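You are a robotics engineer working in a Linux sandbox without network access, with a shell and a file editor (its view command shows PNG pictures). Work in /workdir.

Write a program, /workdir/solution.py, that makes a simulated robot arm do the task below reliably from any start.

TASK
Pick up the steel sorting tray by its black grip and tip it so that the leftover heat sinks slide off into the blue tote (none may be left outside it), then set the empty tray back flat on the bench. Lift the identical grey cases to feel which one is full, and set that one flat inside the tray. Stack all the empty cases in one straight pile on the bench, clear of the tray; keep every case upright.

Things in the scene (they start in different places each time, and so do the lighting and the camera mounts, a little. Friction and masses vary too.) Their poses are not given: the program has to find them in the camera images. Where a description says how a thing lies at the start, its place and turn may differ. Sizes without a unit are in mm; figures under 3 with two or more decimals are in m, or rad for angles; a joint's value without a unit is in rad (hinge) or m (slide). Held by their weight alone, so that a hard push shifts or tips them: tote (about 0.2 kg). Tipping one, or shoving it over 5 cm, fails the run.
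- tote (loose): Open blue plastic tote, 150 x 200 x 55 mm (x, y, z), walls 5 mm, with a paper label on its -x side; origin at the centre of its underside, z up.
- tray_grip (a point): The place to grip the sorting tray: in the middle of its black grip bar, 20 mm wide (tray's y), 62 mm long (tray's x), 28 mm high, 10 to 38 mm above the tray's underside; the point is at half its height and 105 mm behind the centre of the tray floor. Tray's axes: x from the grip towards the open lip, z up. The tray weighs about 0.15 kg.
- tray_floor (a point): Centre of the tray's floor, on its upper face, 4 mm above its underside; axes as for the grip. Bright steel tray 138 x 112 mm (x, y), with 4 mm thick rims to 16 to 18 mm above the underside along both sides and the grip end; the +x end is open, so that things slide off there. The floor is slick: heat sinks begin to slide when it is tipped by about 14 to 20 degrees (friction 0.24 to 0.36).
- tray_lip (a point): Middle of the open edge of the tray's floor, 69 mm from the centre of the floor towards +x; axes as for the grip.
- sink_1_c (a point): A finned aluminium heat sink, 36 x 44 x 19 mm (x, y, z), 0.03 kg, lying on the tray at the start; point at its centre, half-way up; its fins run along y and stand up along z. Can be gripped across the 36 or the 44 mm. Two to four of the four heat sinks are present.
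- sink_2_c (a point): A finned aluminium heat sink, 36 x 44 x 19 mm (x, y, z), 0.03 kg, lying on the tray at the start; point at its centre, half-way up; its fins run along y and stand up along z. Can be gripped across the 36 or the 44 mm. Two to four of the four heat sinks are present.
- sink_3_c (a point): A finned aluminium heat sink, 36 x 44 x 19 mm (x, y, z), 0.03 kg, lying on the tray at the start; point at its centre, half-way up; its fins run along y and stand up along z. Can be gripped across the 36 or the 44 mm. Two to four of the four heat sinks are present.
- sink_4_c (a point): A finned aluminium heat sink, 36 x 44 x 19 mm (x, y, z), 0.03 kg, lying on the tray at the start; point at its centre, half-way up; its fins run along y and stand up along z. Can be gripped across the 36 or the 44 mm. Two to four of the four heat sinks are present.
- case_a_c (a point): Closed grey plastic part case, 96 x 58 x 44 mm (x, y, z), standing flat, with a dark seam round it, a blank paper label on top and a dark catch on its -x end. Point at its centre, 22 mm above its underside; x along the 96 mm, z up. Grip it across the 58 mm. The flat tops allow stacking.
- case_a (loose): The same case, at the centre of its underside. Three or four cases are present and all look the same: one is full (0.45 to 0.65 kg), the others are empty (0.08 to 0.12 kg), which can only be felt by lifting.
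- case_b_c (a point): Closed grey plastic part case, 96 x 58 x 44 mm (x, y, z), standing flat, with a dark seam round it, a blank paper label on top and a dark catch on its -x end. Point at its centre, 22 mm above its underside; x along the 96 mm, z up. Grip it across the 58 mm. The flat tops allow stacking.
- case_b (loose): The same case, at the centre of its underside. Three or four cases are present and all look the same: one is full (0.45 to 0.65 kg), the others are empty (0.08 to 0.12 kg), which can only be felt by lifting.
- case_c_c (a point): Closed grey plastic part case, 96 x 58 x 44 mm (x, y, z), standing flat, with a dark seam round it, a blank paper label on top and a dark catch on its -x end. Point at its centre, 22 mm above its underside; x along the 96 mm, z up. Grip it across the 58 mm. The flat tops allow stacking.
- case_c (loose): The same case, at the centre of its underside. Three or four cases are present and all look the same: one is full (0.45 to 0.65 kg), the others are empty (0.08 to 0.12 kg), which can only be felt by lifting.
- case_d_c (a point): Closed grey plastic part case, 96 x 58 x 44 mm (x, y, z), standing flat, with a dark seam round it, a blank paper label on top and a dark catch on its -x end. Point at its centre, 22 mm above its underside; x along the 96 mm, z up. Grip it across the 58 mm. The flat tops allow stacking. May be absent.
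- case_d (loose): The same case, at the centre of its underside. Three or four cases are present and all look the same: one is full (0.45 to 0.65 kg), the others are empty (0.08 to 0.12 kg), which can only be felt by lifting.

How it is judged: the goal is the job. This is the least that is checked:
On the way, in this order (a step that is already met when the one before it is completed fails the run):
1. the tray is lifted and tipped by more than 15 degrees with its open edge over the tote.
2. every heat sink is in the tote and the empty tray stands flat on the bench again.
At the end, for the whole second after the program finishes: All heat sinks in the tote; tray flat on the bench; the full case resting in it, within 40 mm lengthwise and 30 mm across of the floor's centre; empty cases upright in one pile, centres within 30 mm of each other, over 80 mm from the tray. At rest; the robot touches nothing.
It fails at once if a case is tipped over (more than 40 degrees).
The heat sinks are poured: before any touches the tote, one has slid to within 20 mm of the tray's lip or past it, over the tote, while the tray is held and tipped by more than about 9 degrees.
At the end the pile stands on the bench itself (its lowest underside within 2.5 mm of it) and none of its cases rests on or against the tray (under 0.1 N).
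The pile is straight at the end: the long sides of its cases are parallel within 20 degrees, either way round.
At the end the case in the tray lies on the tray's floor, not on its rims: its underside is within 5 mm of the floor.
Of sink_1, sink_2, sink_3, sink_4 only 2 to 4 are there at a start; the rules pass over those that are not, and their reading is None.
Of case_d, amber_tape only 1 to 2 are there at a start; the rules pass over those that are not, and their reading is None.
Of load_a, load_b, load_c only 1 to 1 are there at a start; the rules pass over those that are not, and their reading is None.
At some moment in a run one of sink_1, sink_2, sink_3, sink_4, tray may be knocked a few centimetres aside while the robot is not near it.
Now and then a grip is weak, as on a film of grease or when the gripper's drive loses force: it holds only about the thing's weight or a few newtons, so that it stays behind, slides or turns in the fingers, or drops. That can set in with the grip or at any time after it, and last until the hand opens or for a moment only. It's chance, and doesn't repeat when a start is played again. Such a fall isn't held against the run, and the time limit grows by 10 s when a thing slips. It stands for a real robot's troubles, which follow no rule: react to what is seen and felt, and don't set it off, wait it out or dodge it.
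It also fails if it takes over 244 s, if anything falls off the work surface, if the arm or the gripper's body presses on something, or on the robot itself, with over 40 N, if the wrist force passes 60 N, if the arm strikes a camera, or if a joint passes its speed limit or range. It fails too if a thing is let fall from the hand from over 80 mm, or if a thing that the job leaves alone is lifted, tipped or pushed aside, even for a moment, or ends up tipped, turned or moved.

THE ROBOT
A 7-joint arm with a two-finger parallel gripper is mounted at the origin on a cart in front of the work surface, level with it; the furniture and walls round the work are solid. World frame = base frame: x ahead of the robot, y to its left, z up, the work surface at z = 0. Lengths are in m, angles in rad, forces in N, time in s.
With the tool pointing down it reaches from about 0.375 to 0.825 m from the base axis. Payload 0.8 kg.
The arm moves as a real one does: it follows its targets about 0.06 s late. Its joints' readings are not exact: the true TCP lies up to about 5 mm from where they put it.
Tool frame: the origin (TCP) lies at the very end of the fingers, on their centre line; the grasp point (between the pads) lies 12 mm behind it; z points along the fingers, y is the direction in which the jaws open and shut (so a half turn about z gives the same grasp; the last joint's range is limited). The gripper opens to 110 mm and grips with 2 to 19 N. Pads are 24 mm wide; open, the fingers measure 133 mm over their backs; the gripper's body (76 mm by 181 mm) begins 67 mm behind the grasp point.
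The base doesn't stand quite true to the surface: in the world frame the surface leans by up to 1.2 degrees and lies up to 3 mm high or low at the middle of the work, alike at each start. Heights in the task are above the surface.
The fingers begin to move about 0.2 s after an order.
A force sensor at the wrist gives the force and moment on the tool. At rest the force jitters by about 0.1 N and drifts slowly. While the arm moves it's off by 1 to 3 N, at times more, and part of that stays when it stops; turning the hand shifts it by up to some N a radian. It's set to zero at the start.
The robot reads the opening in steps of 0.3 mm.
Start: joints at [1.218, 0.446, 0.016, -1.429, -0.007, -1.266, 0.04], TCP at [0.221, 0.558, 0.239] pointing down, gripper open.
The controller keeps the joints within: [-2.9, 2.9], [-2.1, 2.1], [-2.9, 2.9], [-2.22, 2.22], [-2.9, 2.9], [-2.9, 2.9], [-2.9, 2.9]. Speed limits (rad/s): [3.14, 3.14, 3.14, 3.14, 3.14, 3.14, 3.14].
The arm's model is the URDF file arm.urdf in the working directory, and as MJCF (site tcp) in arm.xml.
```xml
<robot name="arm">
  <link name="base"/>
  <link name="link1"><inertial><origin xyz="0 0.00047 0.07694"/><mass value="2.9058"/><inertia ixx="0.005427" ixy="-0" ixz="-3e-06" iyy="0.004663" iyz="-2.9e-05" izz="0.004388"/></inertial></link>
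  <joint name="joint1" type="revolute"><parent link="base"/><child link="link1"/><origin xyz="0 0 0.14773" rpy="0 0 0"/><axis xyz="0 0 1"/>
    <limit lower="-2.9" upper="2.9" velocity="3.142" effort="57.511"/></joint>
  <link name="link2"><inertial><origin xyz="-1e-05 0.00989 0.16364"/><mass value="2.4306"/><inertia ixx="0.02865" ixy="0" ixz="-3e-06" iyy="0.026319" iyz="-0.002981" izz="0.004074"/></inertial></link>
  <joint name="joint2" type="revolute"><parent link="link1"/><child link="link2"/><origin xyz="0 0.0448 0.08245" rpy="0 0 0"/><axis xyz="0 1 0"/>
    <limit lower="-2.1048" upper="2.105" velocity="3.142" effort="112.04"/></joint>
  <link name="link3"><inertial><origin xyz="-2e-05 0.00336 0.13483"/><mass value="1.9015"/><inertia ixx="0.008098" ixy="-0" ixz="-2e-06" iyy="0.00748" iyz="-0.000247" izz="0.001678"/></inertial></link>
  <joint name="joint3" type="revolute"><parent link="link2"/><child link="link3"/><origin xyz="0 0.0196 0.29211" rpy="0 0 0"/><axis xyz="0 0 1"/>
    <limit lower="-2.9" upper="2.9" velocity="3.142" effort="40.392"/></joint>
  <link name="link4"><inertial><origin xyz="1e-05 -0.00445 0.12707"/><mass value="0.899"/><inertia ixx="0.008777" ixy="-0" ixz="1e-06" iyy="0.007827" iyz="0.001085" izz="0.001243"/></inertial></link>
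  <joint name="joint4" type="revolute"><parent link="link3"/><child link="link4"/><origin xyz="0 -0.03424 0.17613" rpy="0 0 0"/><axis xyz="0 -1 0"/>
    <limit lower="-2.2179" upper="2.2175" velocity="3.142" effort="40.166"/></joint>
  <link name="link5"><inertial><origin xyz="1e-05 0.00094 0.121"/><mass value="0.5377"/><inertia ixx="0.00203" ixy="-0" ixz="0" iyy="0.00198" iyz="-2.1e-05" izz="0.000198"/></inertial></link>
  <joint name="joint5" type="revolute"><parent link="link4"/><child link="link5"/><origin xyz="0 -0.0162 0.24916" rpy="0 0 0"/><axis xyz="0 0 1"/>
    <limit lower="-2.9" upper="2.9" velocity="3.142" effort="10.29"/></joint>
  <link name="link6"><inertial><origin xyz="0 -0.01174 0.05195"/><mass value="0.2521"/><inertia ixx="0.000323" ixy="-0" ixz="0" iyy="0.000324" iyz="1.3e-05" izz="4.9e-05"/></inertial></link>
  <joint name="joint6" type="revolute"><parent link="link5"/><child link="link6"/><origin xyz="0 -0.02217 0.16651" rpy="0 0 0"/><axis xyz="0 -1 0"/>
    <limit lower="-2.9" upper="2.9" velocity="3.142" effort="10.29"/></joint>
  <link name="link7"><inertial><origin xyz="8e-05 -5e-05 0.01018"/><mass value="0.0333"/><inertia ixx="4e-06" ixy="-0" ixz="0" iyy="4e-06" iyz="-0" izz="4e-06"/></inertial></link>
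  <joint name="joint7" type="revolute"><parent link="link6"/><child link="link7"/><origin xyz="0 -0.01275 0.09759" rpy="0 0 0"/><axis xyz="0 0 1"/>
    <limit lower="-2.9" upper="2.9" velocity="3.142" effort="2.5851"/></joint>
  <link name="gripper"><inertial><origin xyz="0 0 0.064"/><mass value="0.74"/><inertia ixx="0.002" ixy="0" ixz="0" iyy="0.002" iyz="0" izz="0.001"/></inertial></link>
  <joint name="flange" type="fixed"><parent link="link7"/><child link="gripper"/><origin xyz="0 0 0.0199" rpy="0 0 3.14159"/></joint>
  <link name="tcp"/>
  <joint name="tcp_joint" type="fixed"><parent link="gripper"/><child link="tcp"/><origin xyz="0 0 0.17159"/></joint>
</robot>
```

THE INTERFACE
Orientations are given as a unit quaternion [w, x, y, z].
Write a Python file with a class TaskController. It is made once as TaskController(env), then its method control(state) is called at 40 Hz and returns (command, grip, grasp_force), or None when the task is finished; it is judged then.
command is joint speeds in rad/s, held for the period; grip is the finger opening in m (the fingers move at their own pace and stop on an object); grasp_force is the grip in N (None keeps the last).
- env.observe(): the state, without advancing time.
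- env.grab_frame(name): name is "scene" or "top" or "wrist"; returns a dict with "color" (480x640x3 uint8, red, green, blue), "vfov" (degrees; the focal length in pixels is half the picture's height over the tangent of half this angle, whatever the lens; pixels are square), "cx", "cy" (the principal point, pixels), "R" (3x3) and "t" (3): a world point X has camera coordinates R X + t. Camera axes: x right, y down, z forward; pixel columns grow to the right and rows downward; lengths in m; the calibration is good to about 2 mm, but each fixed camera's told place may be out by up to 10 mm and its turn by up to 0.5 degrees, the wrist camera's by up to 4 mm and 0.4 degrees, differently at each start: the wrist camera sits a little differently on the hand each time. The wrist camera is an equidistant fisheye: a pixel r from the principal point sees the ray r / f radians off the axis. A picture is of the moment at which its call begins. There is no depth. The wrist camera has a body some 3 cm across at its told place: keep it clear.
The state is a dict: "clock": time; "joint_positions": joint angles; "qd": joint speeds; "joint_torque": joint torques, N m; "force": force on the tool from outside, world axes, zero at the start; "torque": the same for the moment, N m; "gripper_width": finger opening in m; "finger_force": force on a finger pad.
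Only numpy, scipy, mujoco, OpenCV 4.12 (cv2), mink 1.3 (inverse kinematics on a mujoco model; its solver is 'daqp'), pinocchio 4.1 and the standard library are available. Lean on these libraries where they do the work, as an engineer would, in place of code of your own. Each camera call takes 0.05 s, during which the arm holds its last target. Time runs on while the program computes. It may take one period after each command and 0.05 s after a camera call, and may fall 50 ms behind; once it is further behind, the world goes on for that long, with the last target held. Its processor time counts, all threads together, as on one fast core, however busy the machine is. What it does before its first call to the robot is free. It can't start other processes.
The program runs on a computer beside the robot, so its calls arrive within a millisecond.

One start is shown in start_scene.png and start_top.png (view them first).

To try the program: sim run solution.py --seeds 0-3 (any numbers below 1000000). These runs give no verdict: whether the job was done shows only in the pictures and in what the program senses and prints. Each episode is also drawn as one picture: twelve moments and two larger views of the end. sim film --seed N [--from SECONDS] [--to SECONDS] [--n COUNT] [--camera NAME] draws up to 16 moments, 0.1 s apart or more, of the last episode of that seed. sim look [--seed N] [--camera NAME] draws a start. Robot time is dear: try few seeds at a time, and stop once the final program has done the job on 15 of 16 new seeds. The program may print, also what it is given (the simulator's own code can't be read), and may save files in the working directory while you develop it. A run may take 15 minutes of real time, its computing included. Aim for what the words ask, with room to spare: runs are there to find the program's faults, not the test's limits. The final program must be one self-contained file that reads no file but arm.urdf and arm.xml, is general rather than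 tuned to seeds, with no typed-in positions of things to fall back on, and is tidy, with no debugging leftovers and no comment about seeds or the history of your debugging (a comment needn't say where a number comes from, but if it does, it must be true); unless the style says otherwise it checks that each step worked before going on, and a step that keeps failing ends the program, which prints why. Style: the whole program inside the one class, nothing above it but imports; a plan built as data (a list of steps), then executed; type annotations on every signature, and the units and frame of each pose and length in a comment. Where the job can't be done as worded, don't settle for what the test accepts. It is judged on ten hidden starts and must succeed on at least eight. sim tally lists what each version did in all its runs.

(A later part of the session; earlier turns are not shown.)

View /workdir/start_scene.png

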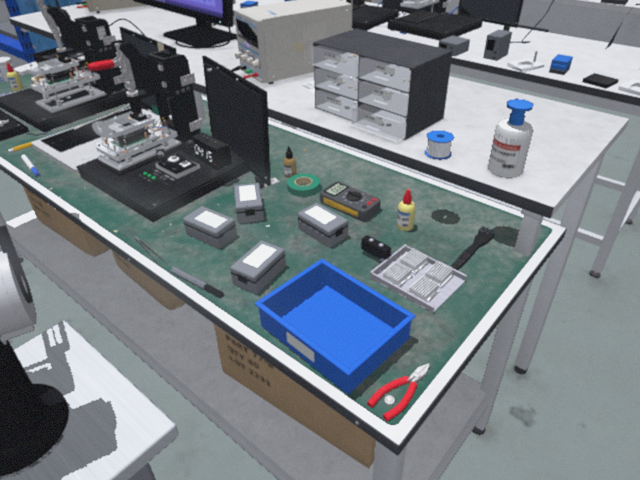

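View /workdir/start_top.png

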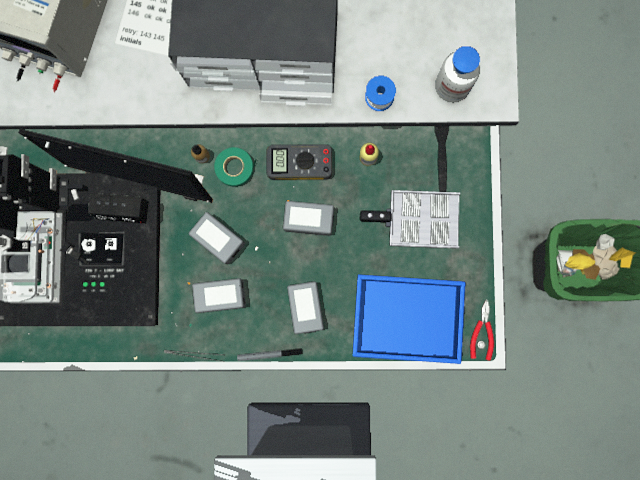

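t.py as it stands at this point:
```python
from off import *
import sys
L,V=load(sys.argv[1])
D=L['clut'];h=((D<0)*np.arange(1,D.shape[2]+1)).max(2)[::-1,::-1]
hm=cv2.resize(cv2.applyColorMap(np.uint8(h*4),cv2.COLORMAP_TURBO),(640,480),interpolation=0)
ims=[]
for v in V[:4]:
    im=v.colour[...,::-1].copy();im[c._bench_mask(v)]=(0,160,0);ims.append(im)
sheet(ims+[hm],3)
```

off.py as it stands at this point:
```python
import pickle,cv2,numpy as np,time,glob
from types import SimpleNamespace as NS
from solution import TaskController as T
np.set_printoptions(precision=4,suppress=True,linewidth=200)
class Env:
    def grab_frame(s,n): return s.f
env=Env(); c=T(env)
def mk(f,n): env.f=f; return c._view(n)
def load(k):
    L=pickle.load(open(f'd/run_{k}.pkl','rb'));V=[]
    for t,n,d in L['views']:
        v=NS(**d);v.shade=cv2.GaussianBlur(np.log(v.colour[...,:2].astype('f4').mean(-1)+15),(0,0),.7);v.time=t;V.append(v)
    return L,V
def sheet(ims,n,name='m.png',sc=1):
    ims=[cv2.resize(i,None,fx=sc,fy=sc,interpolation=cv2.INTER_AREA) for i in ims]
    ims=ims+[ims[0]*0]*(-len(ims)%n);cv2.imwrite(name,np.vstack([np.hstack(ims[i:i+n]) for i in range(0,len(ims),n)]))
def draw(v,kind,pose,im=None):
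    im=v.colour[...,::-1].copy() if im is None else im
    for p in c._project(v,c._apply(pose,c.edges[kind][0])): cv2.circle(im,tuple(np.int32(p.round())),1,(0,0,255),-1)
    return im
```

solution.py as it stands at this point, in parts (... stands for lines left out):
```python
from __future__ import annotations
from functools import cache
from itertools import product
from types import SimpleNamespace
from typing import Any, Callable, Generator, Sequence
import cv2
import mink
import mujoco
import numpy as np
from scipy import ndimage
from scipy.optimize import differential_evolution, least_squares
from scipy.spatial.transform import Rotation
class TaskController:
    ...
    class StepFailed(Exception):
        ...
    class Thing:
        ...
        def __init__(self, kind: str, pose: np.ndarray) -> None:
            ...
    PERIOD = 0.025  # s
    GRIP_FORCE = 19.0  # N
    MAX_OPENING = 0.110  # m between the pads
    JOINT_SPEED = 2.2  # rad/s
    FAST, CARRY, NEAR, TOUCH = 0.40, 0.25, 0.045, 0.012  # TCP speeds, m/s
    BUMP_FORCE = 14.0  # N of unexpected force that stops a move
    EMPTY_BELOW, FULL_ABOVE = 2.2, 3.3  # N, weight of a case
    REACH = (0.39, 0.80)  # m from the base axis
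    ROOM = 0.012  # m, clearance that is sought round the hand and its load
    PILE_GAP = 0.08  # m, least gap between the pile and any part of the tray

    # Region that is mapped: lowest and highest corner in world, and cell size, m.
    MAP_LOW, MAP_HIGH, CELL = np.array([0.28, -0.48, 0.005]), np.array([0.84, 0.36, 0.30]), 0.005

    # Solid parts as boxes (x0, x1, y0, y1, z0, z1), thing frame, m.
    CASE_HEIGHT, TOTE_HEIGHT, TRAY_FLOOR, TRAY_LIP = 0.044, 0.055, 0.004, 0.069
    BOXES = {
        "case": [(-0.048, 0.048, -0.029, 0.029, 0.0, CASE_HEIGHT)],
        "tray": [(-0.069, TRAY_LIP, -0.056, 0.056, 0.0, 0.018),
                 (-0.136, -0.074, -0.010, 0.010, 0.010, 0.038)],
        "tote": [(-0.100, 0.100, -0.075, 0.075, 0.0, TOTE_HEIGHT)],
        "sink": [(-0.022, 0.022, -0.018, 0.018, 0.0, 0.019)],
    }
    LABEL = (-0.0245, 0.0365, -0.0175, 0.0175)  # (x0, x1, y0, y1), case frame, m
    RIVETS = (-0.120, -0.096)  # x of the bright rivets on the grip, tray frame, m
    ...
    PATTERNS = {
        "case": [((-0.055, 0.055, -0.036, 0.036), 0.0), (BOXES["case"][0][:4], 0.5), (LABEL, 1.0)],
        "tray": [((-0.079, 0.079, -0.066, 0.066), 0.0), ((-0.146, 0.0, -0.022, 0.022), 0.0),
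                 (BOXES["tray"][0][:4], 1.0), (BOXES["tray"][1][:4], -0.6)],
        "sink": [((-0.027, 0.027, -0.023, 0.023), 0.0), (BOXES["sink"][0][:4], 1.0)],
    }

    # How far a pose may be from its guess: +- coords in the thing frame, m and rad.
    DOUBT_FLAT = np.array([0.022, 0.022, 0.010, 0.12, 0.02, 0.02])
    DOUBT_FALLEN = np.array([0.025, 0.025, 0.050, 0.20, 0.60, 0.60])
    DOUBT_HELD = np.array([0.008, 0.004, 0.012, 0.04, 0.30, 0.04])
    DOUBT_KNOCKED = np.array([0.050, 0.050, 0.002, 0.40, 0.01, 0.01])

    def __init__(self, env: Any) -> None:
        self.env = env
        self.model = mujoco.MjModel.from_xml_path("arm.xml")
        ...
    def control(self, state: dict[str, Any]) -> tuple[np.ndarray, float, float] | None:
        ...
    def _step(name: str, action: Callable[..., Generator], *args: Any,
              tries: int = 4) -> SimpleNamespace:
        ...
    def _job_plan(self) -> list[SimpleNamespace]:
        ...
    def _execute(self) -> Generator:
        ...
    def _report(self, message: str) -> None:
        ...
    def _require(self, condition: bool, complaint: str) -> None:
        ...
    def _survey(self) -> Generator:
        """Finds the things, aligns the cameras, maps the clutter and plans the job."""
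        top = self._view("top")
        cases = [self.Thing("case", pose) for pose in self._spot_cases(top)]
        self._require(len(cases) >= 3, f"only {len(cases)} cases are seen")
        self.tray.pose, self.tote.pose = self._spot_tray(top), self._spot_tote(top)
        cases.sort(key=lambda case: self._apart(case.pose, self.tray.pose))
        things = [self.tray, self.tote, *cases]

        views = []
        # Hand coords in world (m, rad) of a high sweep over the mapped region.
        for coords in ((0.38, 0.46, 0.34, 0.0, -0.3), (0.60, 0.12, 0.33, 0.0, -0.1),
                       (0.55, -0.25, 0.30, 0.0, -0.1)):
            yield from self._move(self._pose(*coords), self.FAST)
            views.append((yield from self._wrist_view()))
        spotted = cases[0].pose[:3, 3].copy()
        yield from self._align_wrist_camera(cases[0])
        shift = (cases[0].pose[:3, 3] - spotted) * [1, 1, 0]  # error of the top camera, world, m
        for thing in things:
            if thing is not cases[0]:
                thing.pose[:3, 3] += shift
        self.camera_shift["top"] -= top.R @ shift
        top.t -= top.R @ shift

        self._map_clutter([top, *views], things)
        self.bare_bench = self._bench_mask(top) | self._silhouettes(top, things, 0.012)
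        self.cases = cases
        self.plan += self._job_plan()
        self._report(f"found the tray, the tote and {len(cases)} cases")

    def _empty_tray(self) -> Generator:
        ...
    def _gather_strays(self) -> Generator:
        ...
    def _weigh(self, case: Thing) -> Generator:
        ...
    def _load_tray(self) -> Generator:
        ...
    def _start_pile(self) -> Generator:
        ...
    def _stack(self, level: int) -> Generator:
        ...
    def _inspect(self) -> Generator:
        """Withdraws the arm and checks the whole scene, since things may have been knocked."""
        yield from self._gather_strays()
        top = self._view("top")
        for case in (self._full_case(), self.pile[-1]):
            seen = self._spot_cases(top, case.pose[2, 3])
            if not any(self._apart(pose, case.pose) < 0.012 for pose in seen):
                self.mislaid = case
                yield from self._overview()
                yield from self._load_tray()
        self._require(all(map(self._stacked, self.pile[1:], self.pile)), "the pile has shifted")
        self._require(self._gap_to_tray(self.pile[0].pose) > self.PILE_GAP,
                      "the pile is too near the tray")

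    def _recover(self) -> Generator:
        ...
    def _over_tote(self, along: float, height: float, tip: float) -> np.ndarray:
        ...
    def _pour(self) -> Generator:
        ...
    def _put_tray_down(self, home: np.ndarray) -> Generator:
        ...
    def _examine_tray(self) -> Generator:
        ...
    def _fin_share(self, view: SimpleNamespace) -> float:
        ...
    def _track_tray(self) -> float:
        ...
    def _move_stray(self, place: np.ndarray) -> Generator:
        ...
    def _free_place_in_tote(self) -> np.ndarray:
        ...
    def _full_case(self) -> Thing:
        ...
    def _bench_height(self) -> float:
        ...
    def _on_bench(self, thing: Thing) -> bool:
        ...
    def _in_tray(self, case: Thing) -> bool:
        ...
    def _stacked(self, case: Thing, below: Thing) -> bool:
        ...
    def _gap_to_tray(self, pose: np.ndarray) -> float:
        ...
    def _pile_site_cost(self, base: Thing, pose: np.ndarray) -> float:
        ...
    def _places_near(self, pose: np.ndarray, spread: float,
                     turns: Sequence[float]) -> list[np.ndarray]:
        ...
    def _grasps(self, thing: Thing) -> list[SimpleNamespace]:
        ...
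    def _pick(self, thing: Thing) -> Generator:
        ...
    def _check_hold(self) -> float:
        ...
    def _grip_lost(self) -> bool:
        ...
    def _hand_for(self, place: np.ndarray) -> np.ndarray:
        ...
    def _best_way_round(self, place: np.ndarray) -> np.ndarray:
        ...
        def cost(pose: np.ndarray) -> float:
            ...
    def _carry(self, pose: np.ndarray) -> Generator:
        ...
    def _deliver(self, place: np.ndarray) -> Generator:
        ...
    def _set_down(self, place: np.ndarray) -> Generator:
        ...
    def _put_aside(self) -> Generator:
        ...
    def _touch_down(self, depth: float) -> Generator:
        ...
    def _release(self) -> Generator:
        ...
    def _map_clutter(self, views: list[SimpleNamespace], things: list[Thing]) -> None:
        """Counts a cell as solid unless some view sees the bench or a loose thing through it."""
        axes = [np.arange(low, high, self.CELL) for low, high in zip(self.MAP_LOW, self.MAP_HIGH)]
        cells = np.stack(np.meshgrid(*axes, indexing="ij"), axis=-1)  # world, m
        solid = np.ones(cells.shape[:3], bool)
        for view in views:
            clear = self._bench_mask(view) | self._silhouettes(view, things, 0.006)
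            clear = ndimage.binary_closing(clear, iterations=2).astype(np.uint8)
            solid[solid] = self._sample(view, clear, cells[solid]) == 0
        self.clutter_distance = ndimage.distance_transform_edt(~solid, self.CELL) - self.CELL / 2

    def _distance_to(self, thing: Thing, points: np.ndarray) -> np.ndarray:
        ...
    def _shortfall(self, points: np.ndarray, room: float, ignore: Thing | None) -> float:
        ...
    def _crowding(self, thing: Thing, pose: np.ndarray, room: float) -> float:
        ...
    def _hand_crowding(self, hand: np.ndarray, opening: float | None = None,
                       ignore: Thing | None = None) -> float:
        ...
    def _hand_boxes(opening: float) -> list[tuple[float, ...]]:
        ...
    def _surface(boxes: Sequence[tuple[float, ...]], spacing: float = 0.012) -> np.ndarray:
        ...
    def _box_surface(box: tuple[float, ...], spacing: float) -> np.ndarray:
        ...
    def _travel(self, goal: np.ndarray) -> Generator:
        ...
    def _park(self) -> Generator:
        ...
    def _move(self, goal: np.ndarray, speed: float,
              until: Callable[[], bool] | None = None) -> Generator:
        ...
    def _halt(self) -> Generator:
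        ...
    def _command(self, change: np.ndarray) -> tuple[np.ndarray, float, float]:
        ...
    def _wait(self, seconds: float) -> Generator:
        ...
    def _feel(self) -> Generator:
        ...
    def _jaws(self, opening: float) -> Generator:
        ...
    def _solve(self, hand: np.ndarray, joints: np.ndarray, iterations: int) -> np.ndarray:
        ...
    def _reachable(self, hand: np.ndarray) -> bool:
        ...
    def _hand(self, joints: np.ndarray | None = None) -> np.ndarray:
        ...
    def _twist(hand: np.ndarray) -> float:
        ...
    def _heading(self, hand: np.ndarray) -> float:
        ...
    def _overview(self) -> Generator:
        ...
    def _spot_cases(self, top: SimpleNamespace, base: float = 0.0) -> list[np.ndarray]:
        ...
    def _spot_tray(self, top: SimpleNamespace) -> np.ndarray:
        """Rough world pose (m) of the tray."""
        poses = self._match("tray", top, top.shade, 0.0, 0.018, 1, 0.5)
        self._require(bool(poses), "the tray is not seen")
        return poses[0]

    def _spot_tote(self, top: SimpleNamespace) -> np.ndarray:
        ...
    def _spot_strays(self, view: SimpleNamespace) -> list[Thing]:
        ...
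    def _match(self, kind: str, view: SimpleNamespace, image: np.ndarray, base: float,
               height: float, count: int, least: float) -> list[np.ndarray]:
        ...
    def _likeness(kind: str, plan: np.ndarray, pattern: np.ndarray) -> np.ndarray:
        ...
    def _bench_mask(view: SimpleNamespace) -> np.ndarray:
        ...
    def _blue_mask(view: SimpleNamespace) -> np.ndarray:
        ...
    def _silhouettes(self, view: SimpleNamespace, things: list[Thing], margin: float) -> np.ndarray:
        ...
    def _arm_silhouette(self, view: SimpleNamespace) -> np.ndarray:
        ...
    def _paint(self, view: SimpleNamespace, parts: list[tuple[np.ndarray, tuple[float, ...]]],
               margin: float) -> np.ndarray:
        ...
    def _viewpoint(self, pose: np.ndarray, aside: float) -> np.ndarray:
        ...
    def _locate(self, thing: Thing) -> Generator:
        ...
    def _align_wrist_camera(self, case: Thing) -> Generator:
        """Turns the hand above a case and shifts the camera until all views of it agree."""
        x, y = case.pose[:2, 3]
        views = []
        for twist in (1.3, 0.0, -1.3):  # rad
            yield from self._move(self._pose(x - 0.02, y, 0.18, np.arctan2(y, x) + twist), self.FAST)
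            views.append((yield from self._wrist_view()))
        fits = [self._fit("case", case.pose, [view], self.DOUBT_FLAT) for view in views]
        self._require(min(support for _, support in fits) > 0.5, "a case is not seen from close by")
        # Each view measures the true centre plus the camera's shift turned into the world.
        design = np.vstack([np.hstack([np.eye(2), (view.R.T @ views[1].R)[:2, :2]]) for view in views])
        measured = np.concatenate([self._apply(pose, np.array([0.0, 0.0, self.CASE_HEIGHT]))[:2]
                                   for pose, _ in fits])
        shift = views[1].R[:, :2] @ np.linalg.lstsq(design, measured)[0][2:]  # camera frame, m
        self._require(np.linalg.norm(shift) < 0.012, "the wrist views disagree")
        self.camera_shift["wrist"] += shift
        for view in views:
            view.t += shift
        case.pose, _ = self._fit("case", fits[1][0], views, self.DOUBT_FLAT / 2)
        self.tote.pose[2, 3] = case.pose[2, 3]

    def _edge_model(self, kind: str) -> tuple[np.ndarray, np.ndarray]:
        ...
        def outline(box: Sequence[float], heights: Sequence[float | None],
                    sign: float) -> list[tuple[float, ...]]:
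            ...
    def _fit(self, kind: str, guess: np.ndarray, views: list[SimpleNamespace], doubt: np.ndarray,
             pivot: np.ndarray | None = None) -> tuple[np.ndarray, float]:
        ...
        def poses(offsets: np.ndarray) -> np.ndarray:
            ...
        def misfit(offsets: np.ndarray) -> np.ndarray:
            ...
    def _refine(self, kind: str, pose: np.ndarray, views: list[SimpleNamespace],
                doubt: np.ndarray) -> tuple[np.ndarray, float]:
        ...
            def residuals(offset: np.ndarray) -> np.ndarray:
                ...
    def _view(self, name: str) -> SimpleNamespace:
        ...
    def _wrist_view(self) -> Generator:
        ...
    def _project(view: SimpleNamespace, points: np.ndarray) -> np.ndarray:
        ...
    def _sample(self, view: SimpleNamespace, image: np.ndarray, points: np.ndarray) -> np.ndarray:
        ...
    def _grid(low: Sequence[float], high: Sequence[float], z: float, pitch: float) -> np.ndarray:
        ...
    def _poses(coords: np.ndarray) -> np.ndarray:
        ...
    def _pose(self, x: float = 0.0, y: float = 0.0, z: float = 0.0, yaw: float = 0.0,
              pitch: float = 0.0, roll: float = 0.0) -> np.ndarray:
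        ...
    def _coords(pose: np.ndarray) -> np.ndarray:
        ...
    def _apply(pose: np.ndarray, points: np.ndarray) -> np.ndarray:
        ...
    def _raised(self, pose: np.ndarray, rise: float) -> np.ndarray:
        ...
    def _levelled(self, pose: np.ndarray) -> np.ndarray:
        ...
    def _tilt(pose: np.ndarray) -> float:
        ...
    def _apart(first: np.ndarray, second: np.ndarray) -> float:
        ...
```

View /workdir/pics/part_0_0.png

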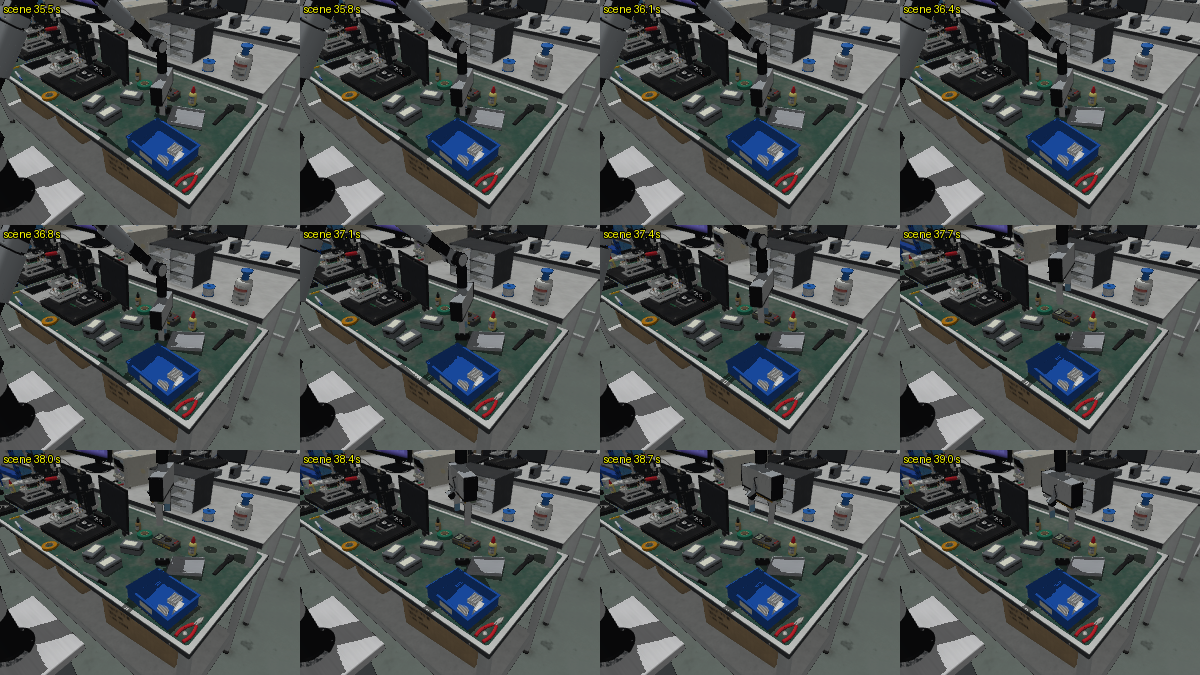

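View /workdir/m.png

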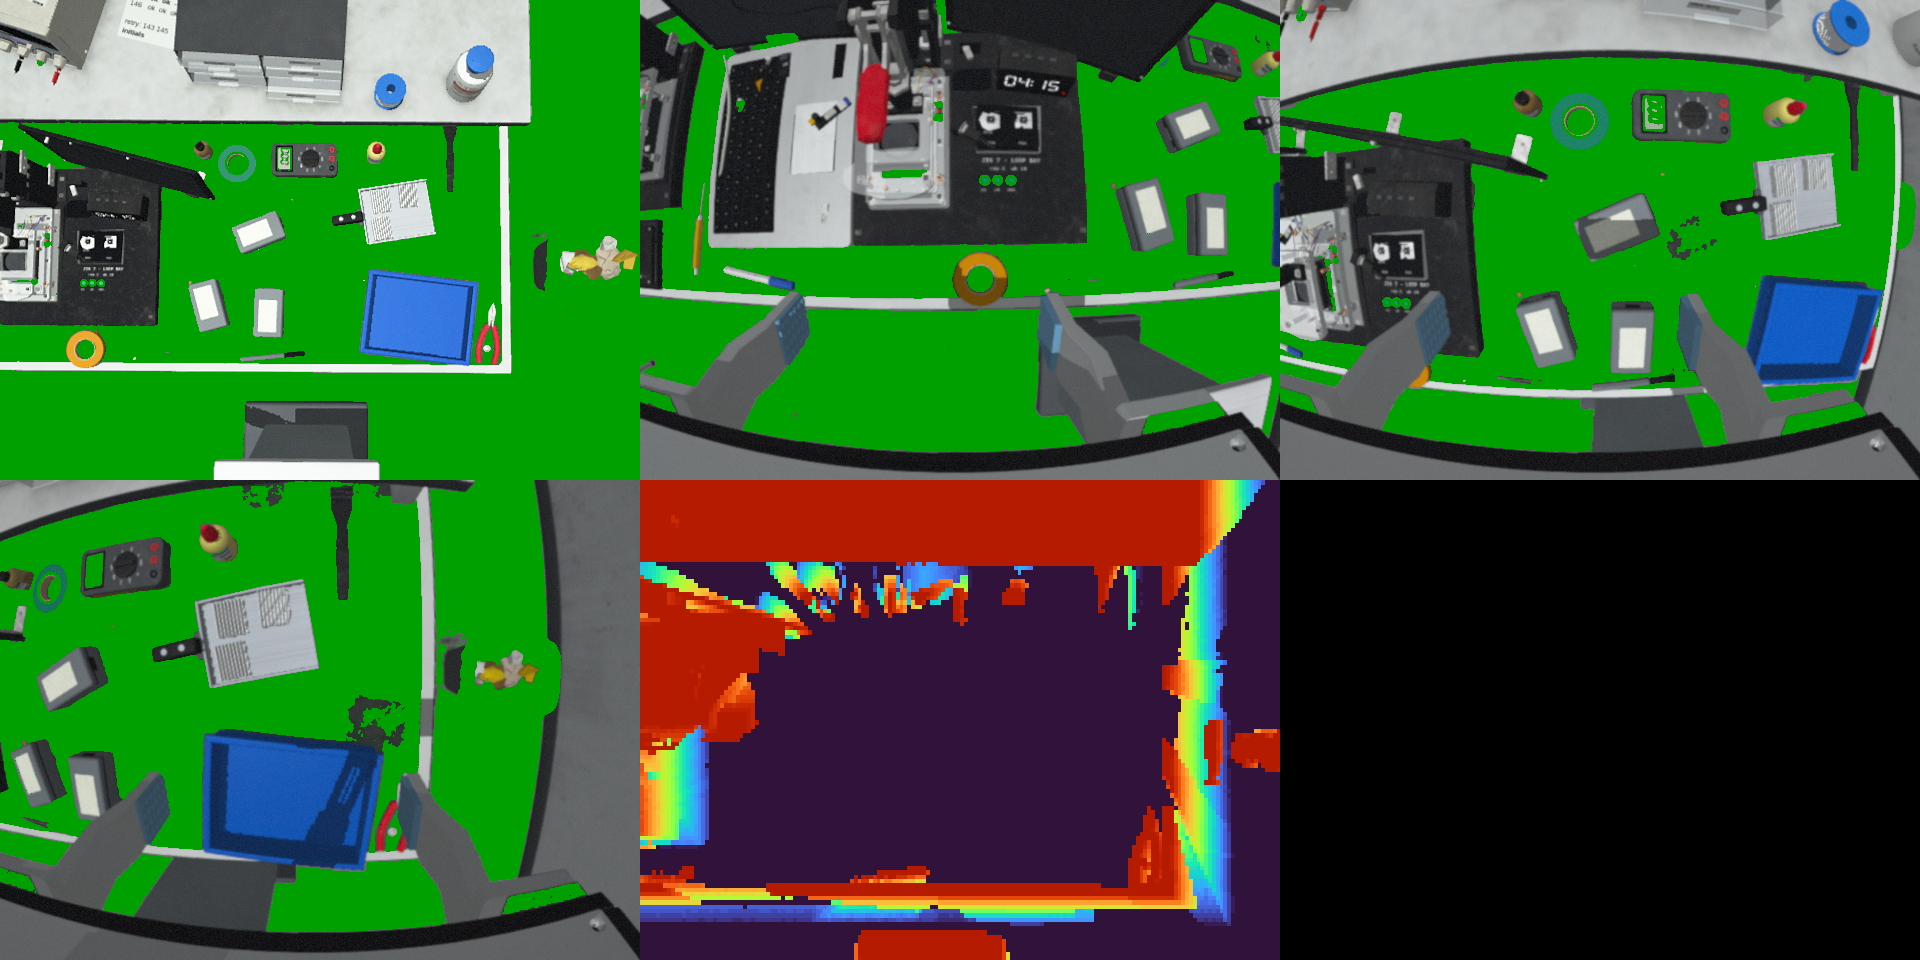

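```bash
cd /workdir; python - <<'E'
s=open('solution.py').read()
def R(a,b):
    global s
    assert s.count(a)==1,a
    s=s.replace(a,b)
R('''        top = self._view("top")
        cases = [self.Thing''','''        top, scene = self._view("top"), self._view("scene")
        cases = [self.Thing''')
R('''        yield from self._align_wrist_camera(cases[0])
''','''        views += yield from self._align_wrist_camera(cases[0])
''')
R('''        self.tote.pose[2, 3] = case.pose[2, 3]
''','''        self.tote.pose[2, 3] = case.pose[2, 3]
        return views
''')
R('''
        self._map_clutter([top, *views], things)''','''        pose, support = self._fit("case", cases[0].pose, [scene], self.DOUBT_SHIFTED)
        if support > 0.5:
            scene.t += scene.R @ (pose - cases[0].pose)[:3, 3]
            views.append(scene)

        self._map_clutter([top, *views], things)''')
R('''    DOUBT_FALLEN =''','''    DOUBT_SHIFTED = np.array([0.030, 0.030, 0.001, 0.03, 0.01, 0.01])
    DOUBT_FALLEN =''')
R("np.array([0.84, 0.36, 0.30])","np.array([0.84, 0.36, 0.28])")
R('''        self.clutter_distance = ndimage.dist''','''        # Few views cover the upper cells, so those count only above something solid.
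        upper = round(0.12 / self.CELL)
        solid[..., upper] &= solid[..., upper - 1]
        solid[..., upper:] = solid[..., upper, None]
        self.clutter_distance = ndimage.dist''')
R('''        return poses[0]
''','''        grip = self._grid((-0.13, -0.006), (-0.08, 0.007), 0.038, 0.003)  # its top, tray frame, m
        return min((poses[0], poses[0] @ self._pose(yaw=np.pi)), key=lambda pose: (
            self._sample(top, top.colour.max(axis=2), self._apply(pose, grip)).mean()))
''')
open('solution.py','w').write(s)
E
cat > exp.py <<'E'

class TaskController(TaskController):
    def _job_plan(s): return [s._step('exp',s.exp,tries=1)]
    def exp(s):
        yield from s._examine_tray()
        home=s._levelled(s.tray.pose)
        yield from s._pick(s.tray)
        zero=s.state['force'][2]+s.load
        yield from s._pour()
        for tip,want in ((0.0,0.0),(0.012,-0.6)):
            yield from s._carry(s._raised(home,.02)); s._check_hold()
            yield from s._move(s._hand_for(s._raised(home,.005)@s._pose(pitch=tip)),.03)
            h=yield from s._feel()
            yield from s._move(s._raised(s._hand(),-.015),.003,until=lambda:s.state['force'][2]>h+1.6+want)
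            for i in range(12):
                f=yield from s._feel(); e=f-(h+1.6+want)
                if abs(e)<.25: break
                yield s._command(s._solve(s._raised(s._hand(s.joints),np.clip(e*8e-5,-2e-4,2e-4)),s.joints,3)-s.joints)
            s.P('rest',h,f,s.state['torque']); s._check_hold()
            for g in np.linspace(19,2,40):
                s.GRIP_FORCE=g; yield from s._wait(.025)
            yield from s._wait(.5); s._check_hold()
            s.opening=.034; yield from s._wait(.15)
            vs=[]
            for i in range(9):
                vs.append(s._view('wrist')); yield from s._wait(.025)
            yield from s._wait(1); vs.append(s._view('wrist'))
            g=s._hand()@s.in_hand
            for v in vs: s._fit('tray',g,[v],np.array([.004,.004,.003,.03,.2,.02]),np.array([-.069,0,0]))
            s.GRIP_FORCE=19
            yield from s._release()
            if tip: break
            s.tray.pose=s.L['fits'][-1][5][0]
            yield from s._pick(s.tray)
E
(cat solution.py; echo "WEAK={};VERB=1"; cat devtail.py exp.py) > dev.py; sim run dev.py --seeds 1; cat d/log_581139.txt; python t.py 581139
```

View /workdir/m.png

```text
seed 1: ran (20.37 s, 2.54 s of it while the program computed)
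  peaks (forces smoothed over 0.04 s; joint_speed as a share of its limit): {'wrist_N': 2.44, 'joint_speed': 0.69}
  printed:
    key 581139
    [ 10.7 s] found the tray, the tote and 4 cases
    [ 18.9 s] 'exp' failed: the tray slipped as it was lifted
    [ 18.9 s] giving up: 'exp' failed 1 times
seed 1 drawn, picture: /workdir/pics/film_5_1.png
1 run
  10.7 fit 0 case [5] [ 0.541   0.0096 -0.0067  1.4834  0.0024  0.0173] sup 0.87 d [-0.0128 -0.0021 -0.0067 -0.0001  0.0024  0.0173] 0.06s
  10.7 fit 1 case [6] [ 0.5435  0.0146 -0.0062  1.4832  0.0187 -0.0054] sup 0.98 d [-0.0076 -0.0042 -0.0062 -0.0003  0.0187 -0.0054] 0.06s
  10.7 fit 2 case [7] [ 0.5475  0.015  -0.0048  1.4753  0.0082  0.0243] sup 0.95 d [-0.0068 -0.0081 -0.0048 -0.0083  0.0082  0.0243] 0.06s
  10.7 fit 3 case [5, 6, 7] [ 0.5462  0.0114 -0.0063  1.4802  0.0065 -0.0053] sup 0.93 d [-0.003  -0.003  -0.0002 -0.0031 -0.0122  0.0001] 0.09s
  10.7 fit 4 case [1] [ 0.5541  0.014  -0.0056  1.4752 -0.0271 -0.0155] sup 0.82 d [ 0.0034 -0.0077  0.0006 -0.0052 -0.0336 -0.0101] 0.05s
  10.7 shift {'top': array([-0.011 ,  0.0064, -0.0003]), 'scene': array([0., 0., 0.]), 'wrist': array([-0.0038,  0.0026,  0.0008])}
  10.7 ## found the tray, the tote and 4 cases
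  14.1 fit 5 tray [8, 9] [ 0.6325 -0.1648 -0.0067 -1.3714 -0.0012 -0.0258] sup 0.80 d [-0.0011  0.0015 -0.0067  0.0249 -0.0012 -0.0258] 0.11s
  14.1 fins 1.0
  14.1 fins 1.0
  14.1 pick tray [-0.098  -0.0003  0.0111  0.      0.0012  0.0258] 0.048 cost -0.9
  18.9 fit 6 tray [10] [ 0.6307 -0.1683 -0.0026 -1.3833  0.1087 -0.0394] sup 0.36 d [ 0.0028 -0.0025 -0.015  -0.0091  0.1108 -0.015 ] 0.10s
  18.9 hold 0.02345010910803009 [ 0.1008 -0.0029 -0.0259 -0.012   0.1093 -0.0409] load 2.55 w 0.020128 18.772239089012146
  18.9 ## 'exp' failed: the tray slipped as it was lifted
  18.9 ## giving up: 'exp' failed 1 times
```

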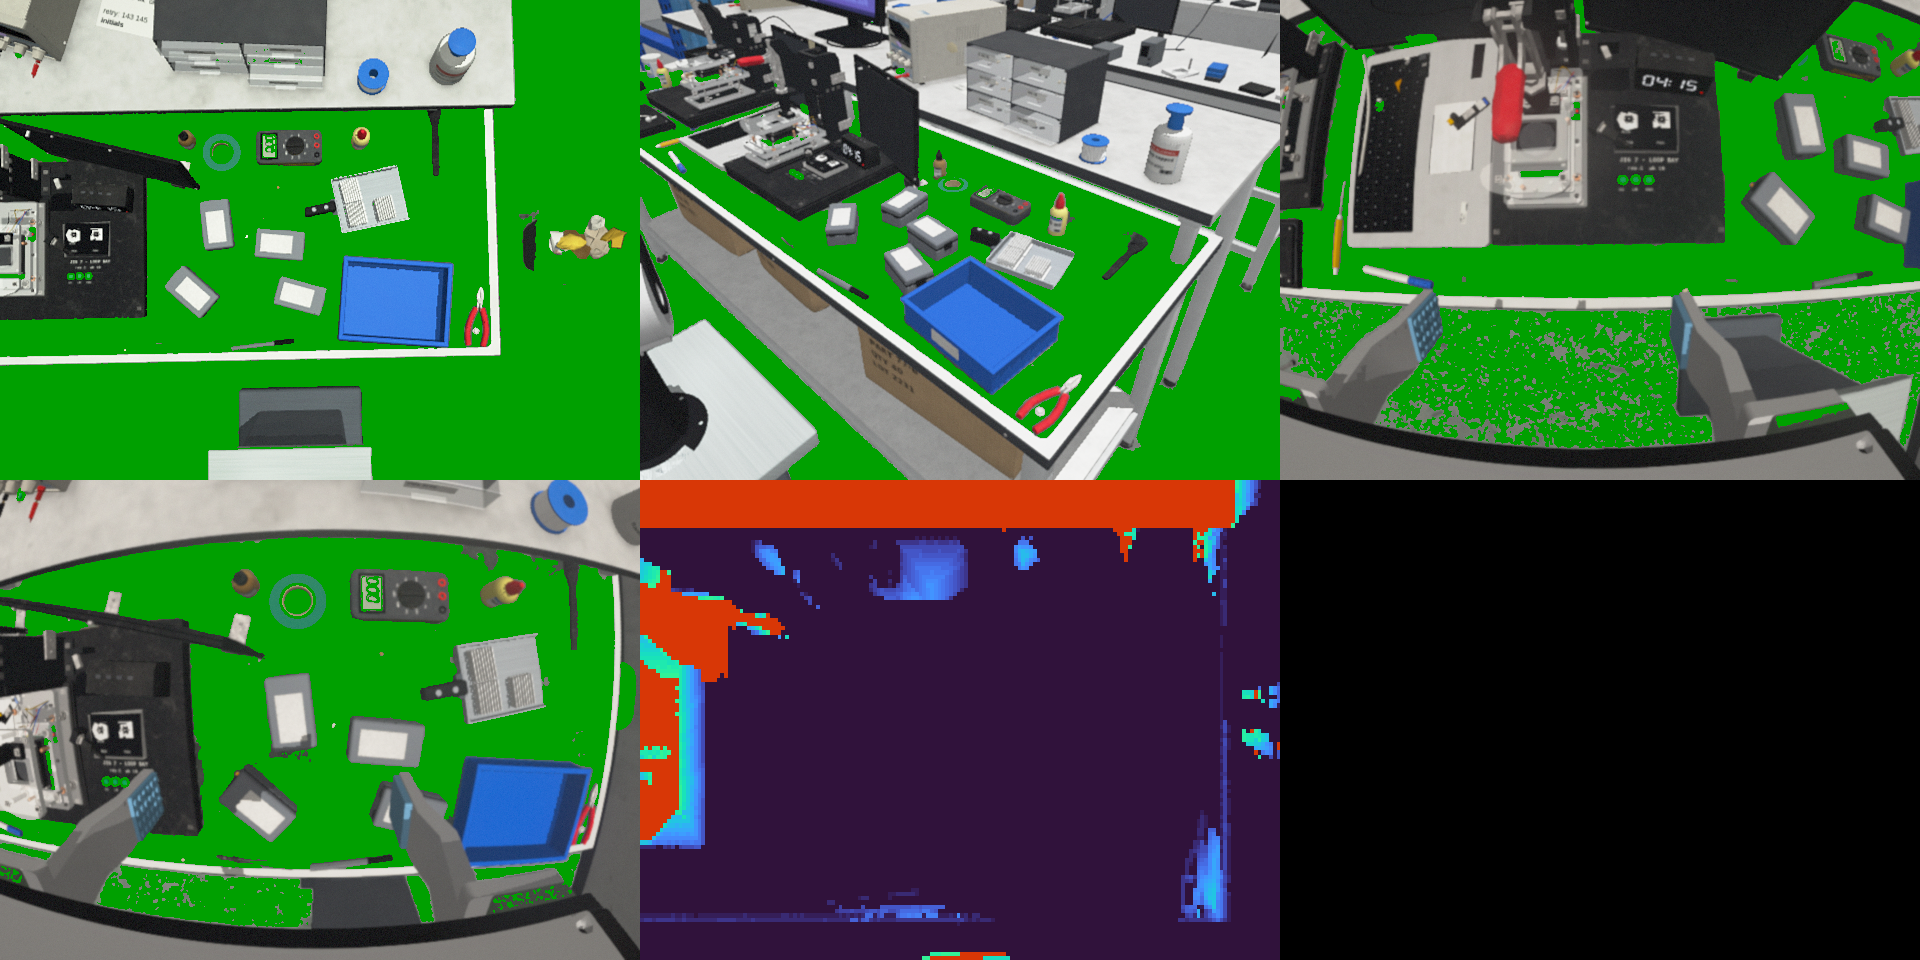

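```bash
cd /workdir; cp t.py map.py; cat > fits.py <<'E'
from off import *
import sys
L,V=load(sys.argv[1]);ims=[]
for a in sys.argv[2:]:
    if a[0]=='v': ims.append(V[int(a[1:])].colour[...,::-1].copy());continue
    k,g,vs,d,p,r=L['fits'][int(a)]
    for i in vs:
        im=draw(V[i],k,r[0])
        for q in c._project(V[i],c._apply(g,c.edges[k][0])): cv2.circle(im,tuple(np.int32(q.round())),1,(0,255,255),-1)
        cv2.putText(im,f'{a} t={V[i].time:.1f}',(5,20),0,.6,(0,255,255),2);ims.append(im)
sheet(ims,min(3,len(ims)),sc=2 if len(ims)==1 else 1)
E
python fits.py 581139 6
```

View /workdir/m.png

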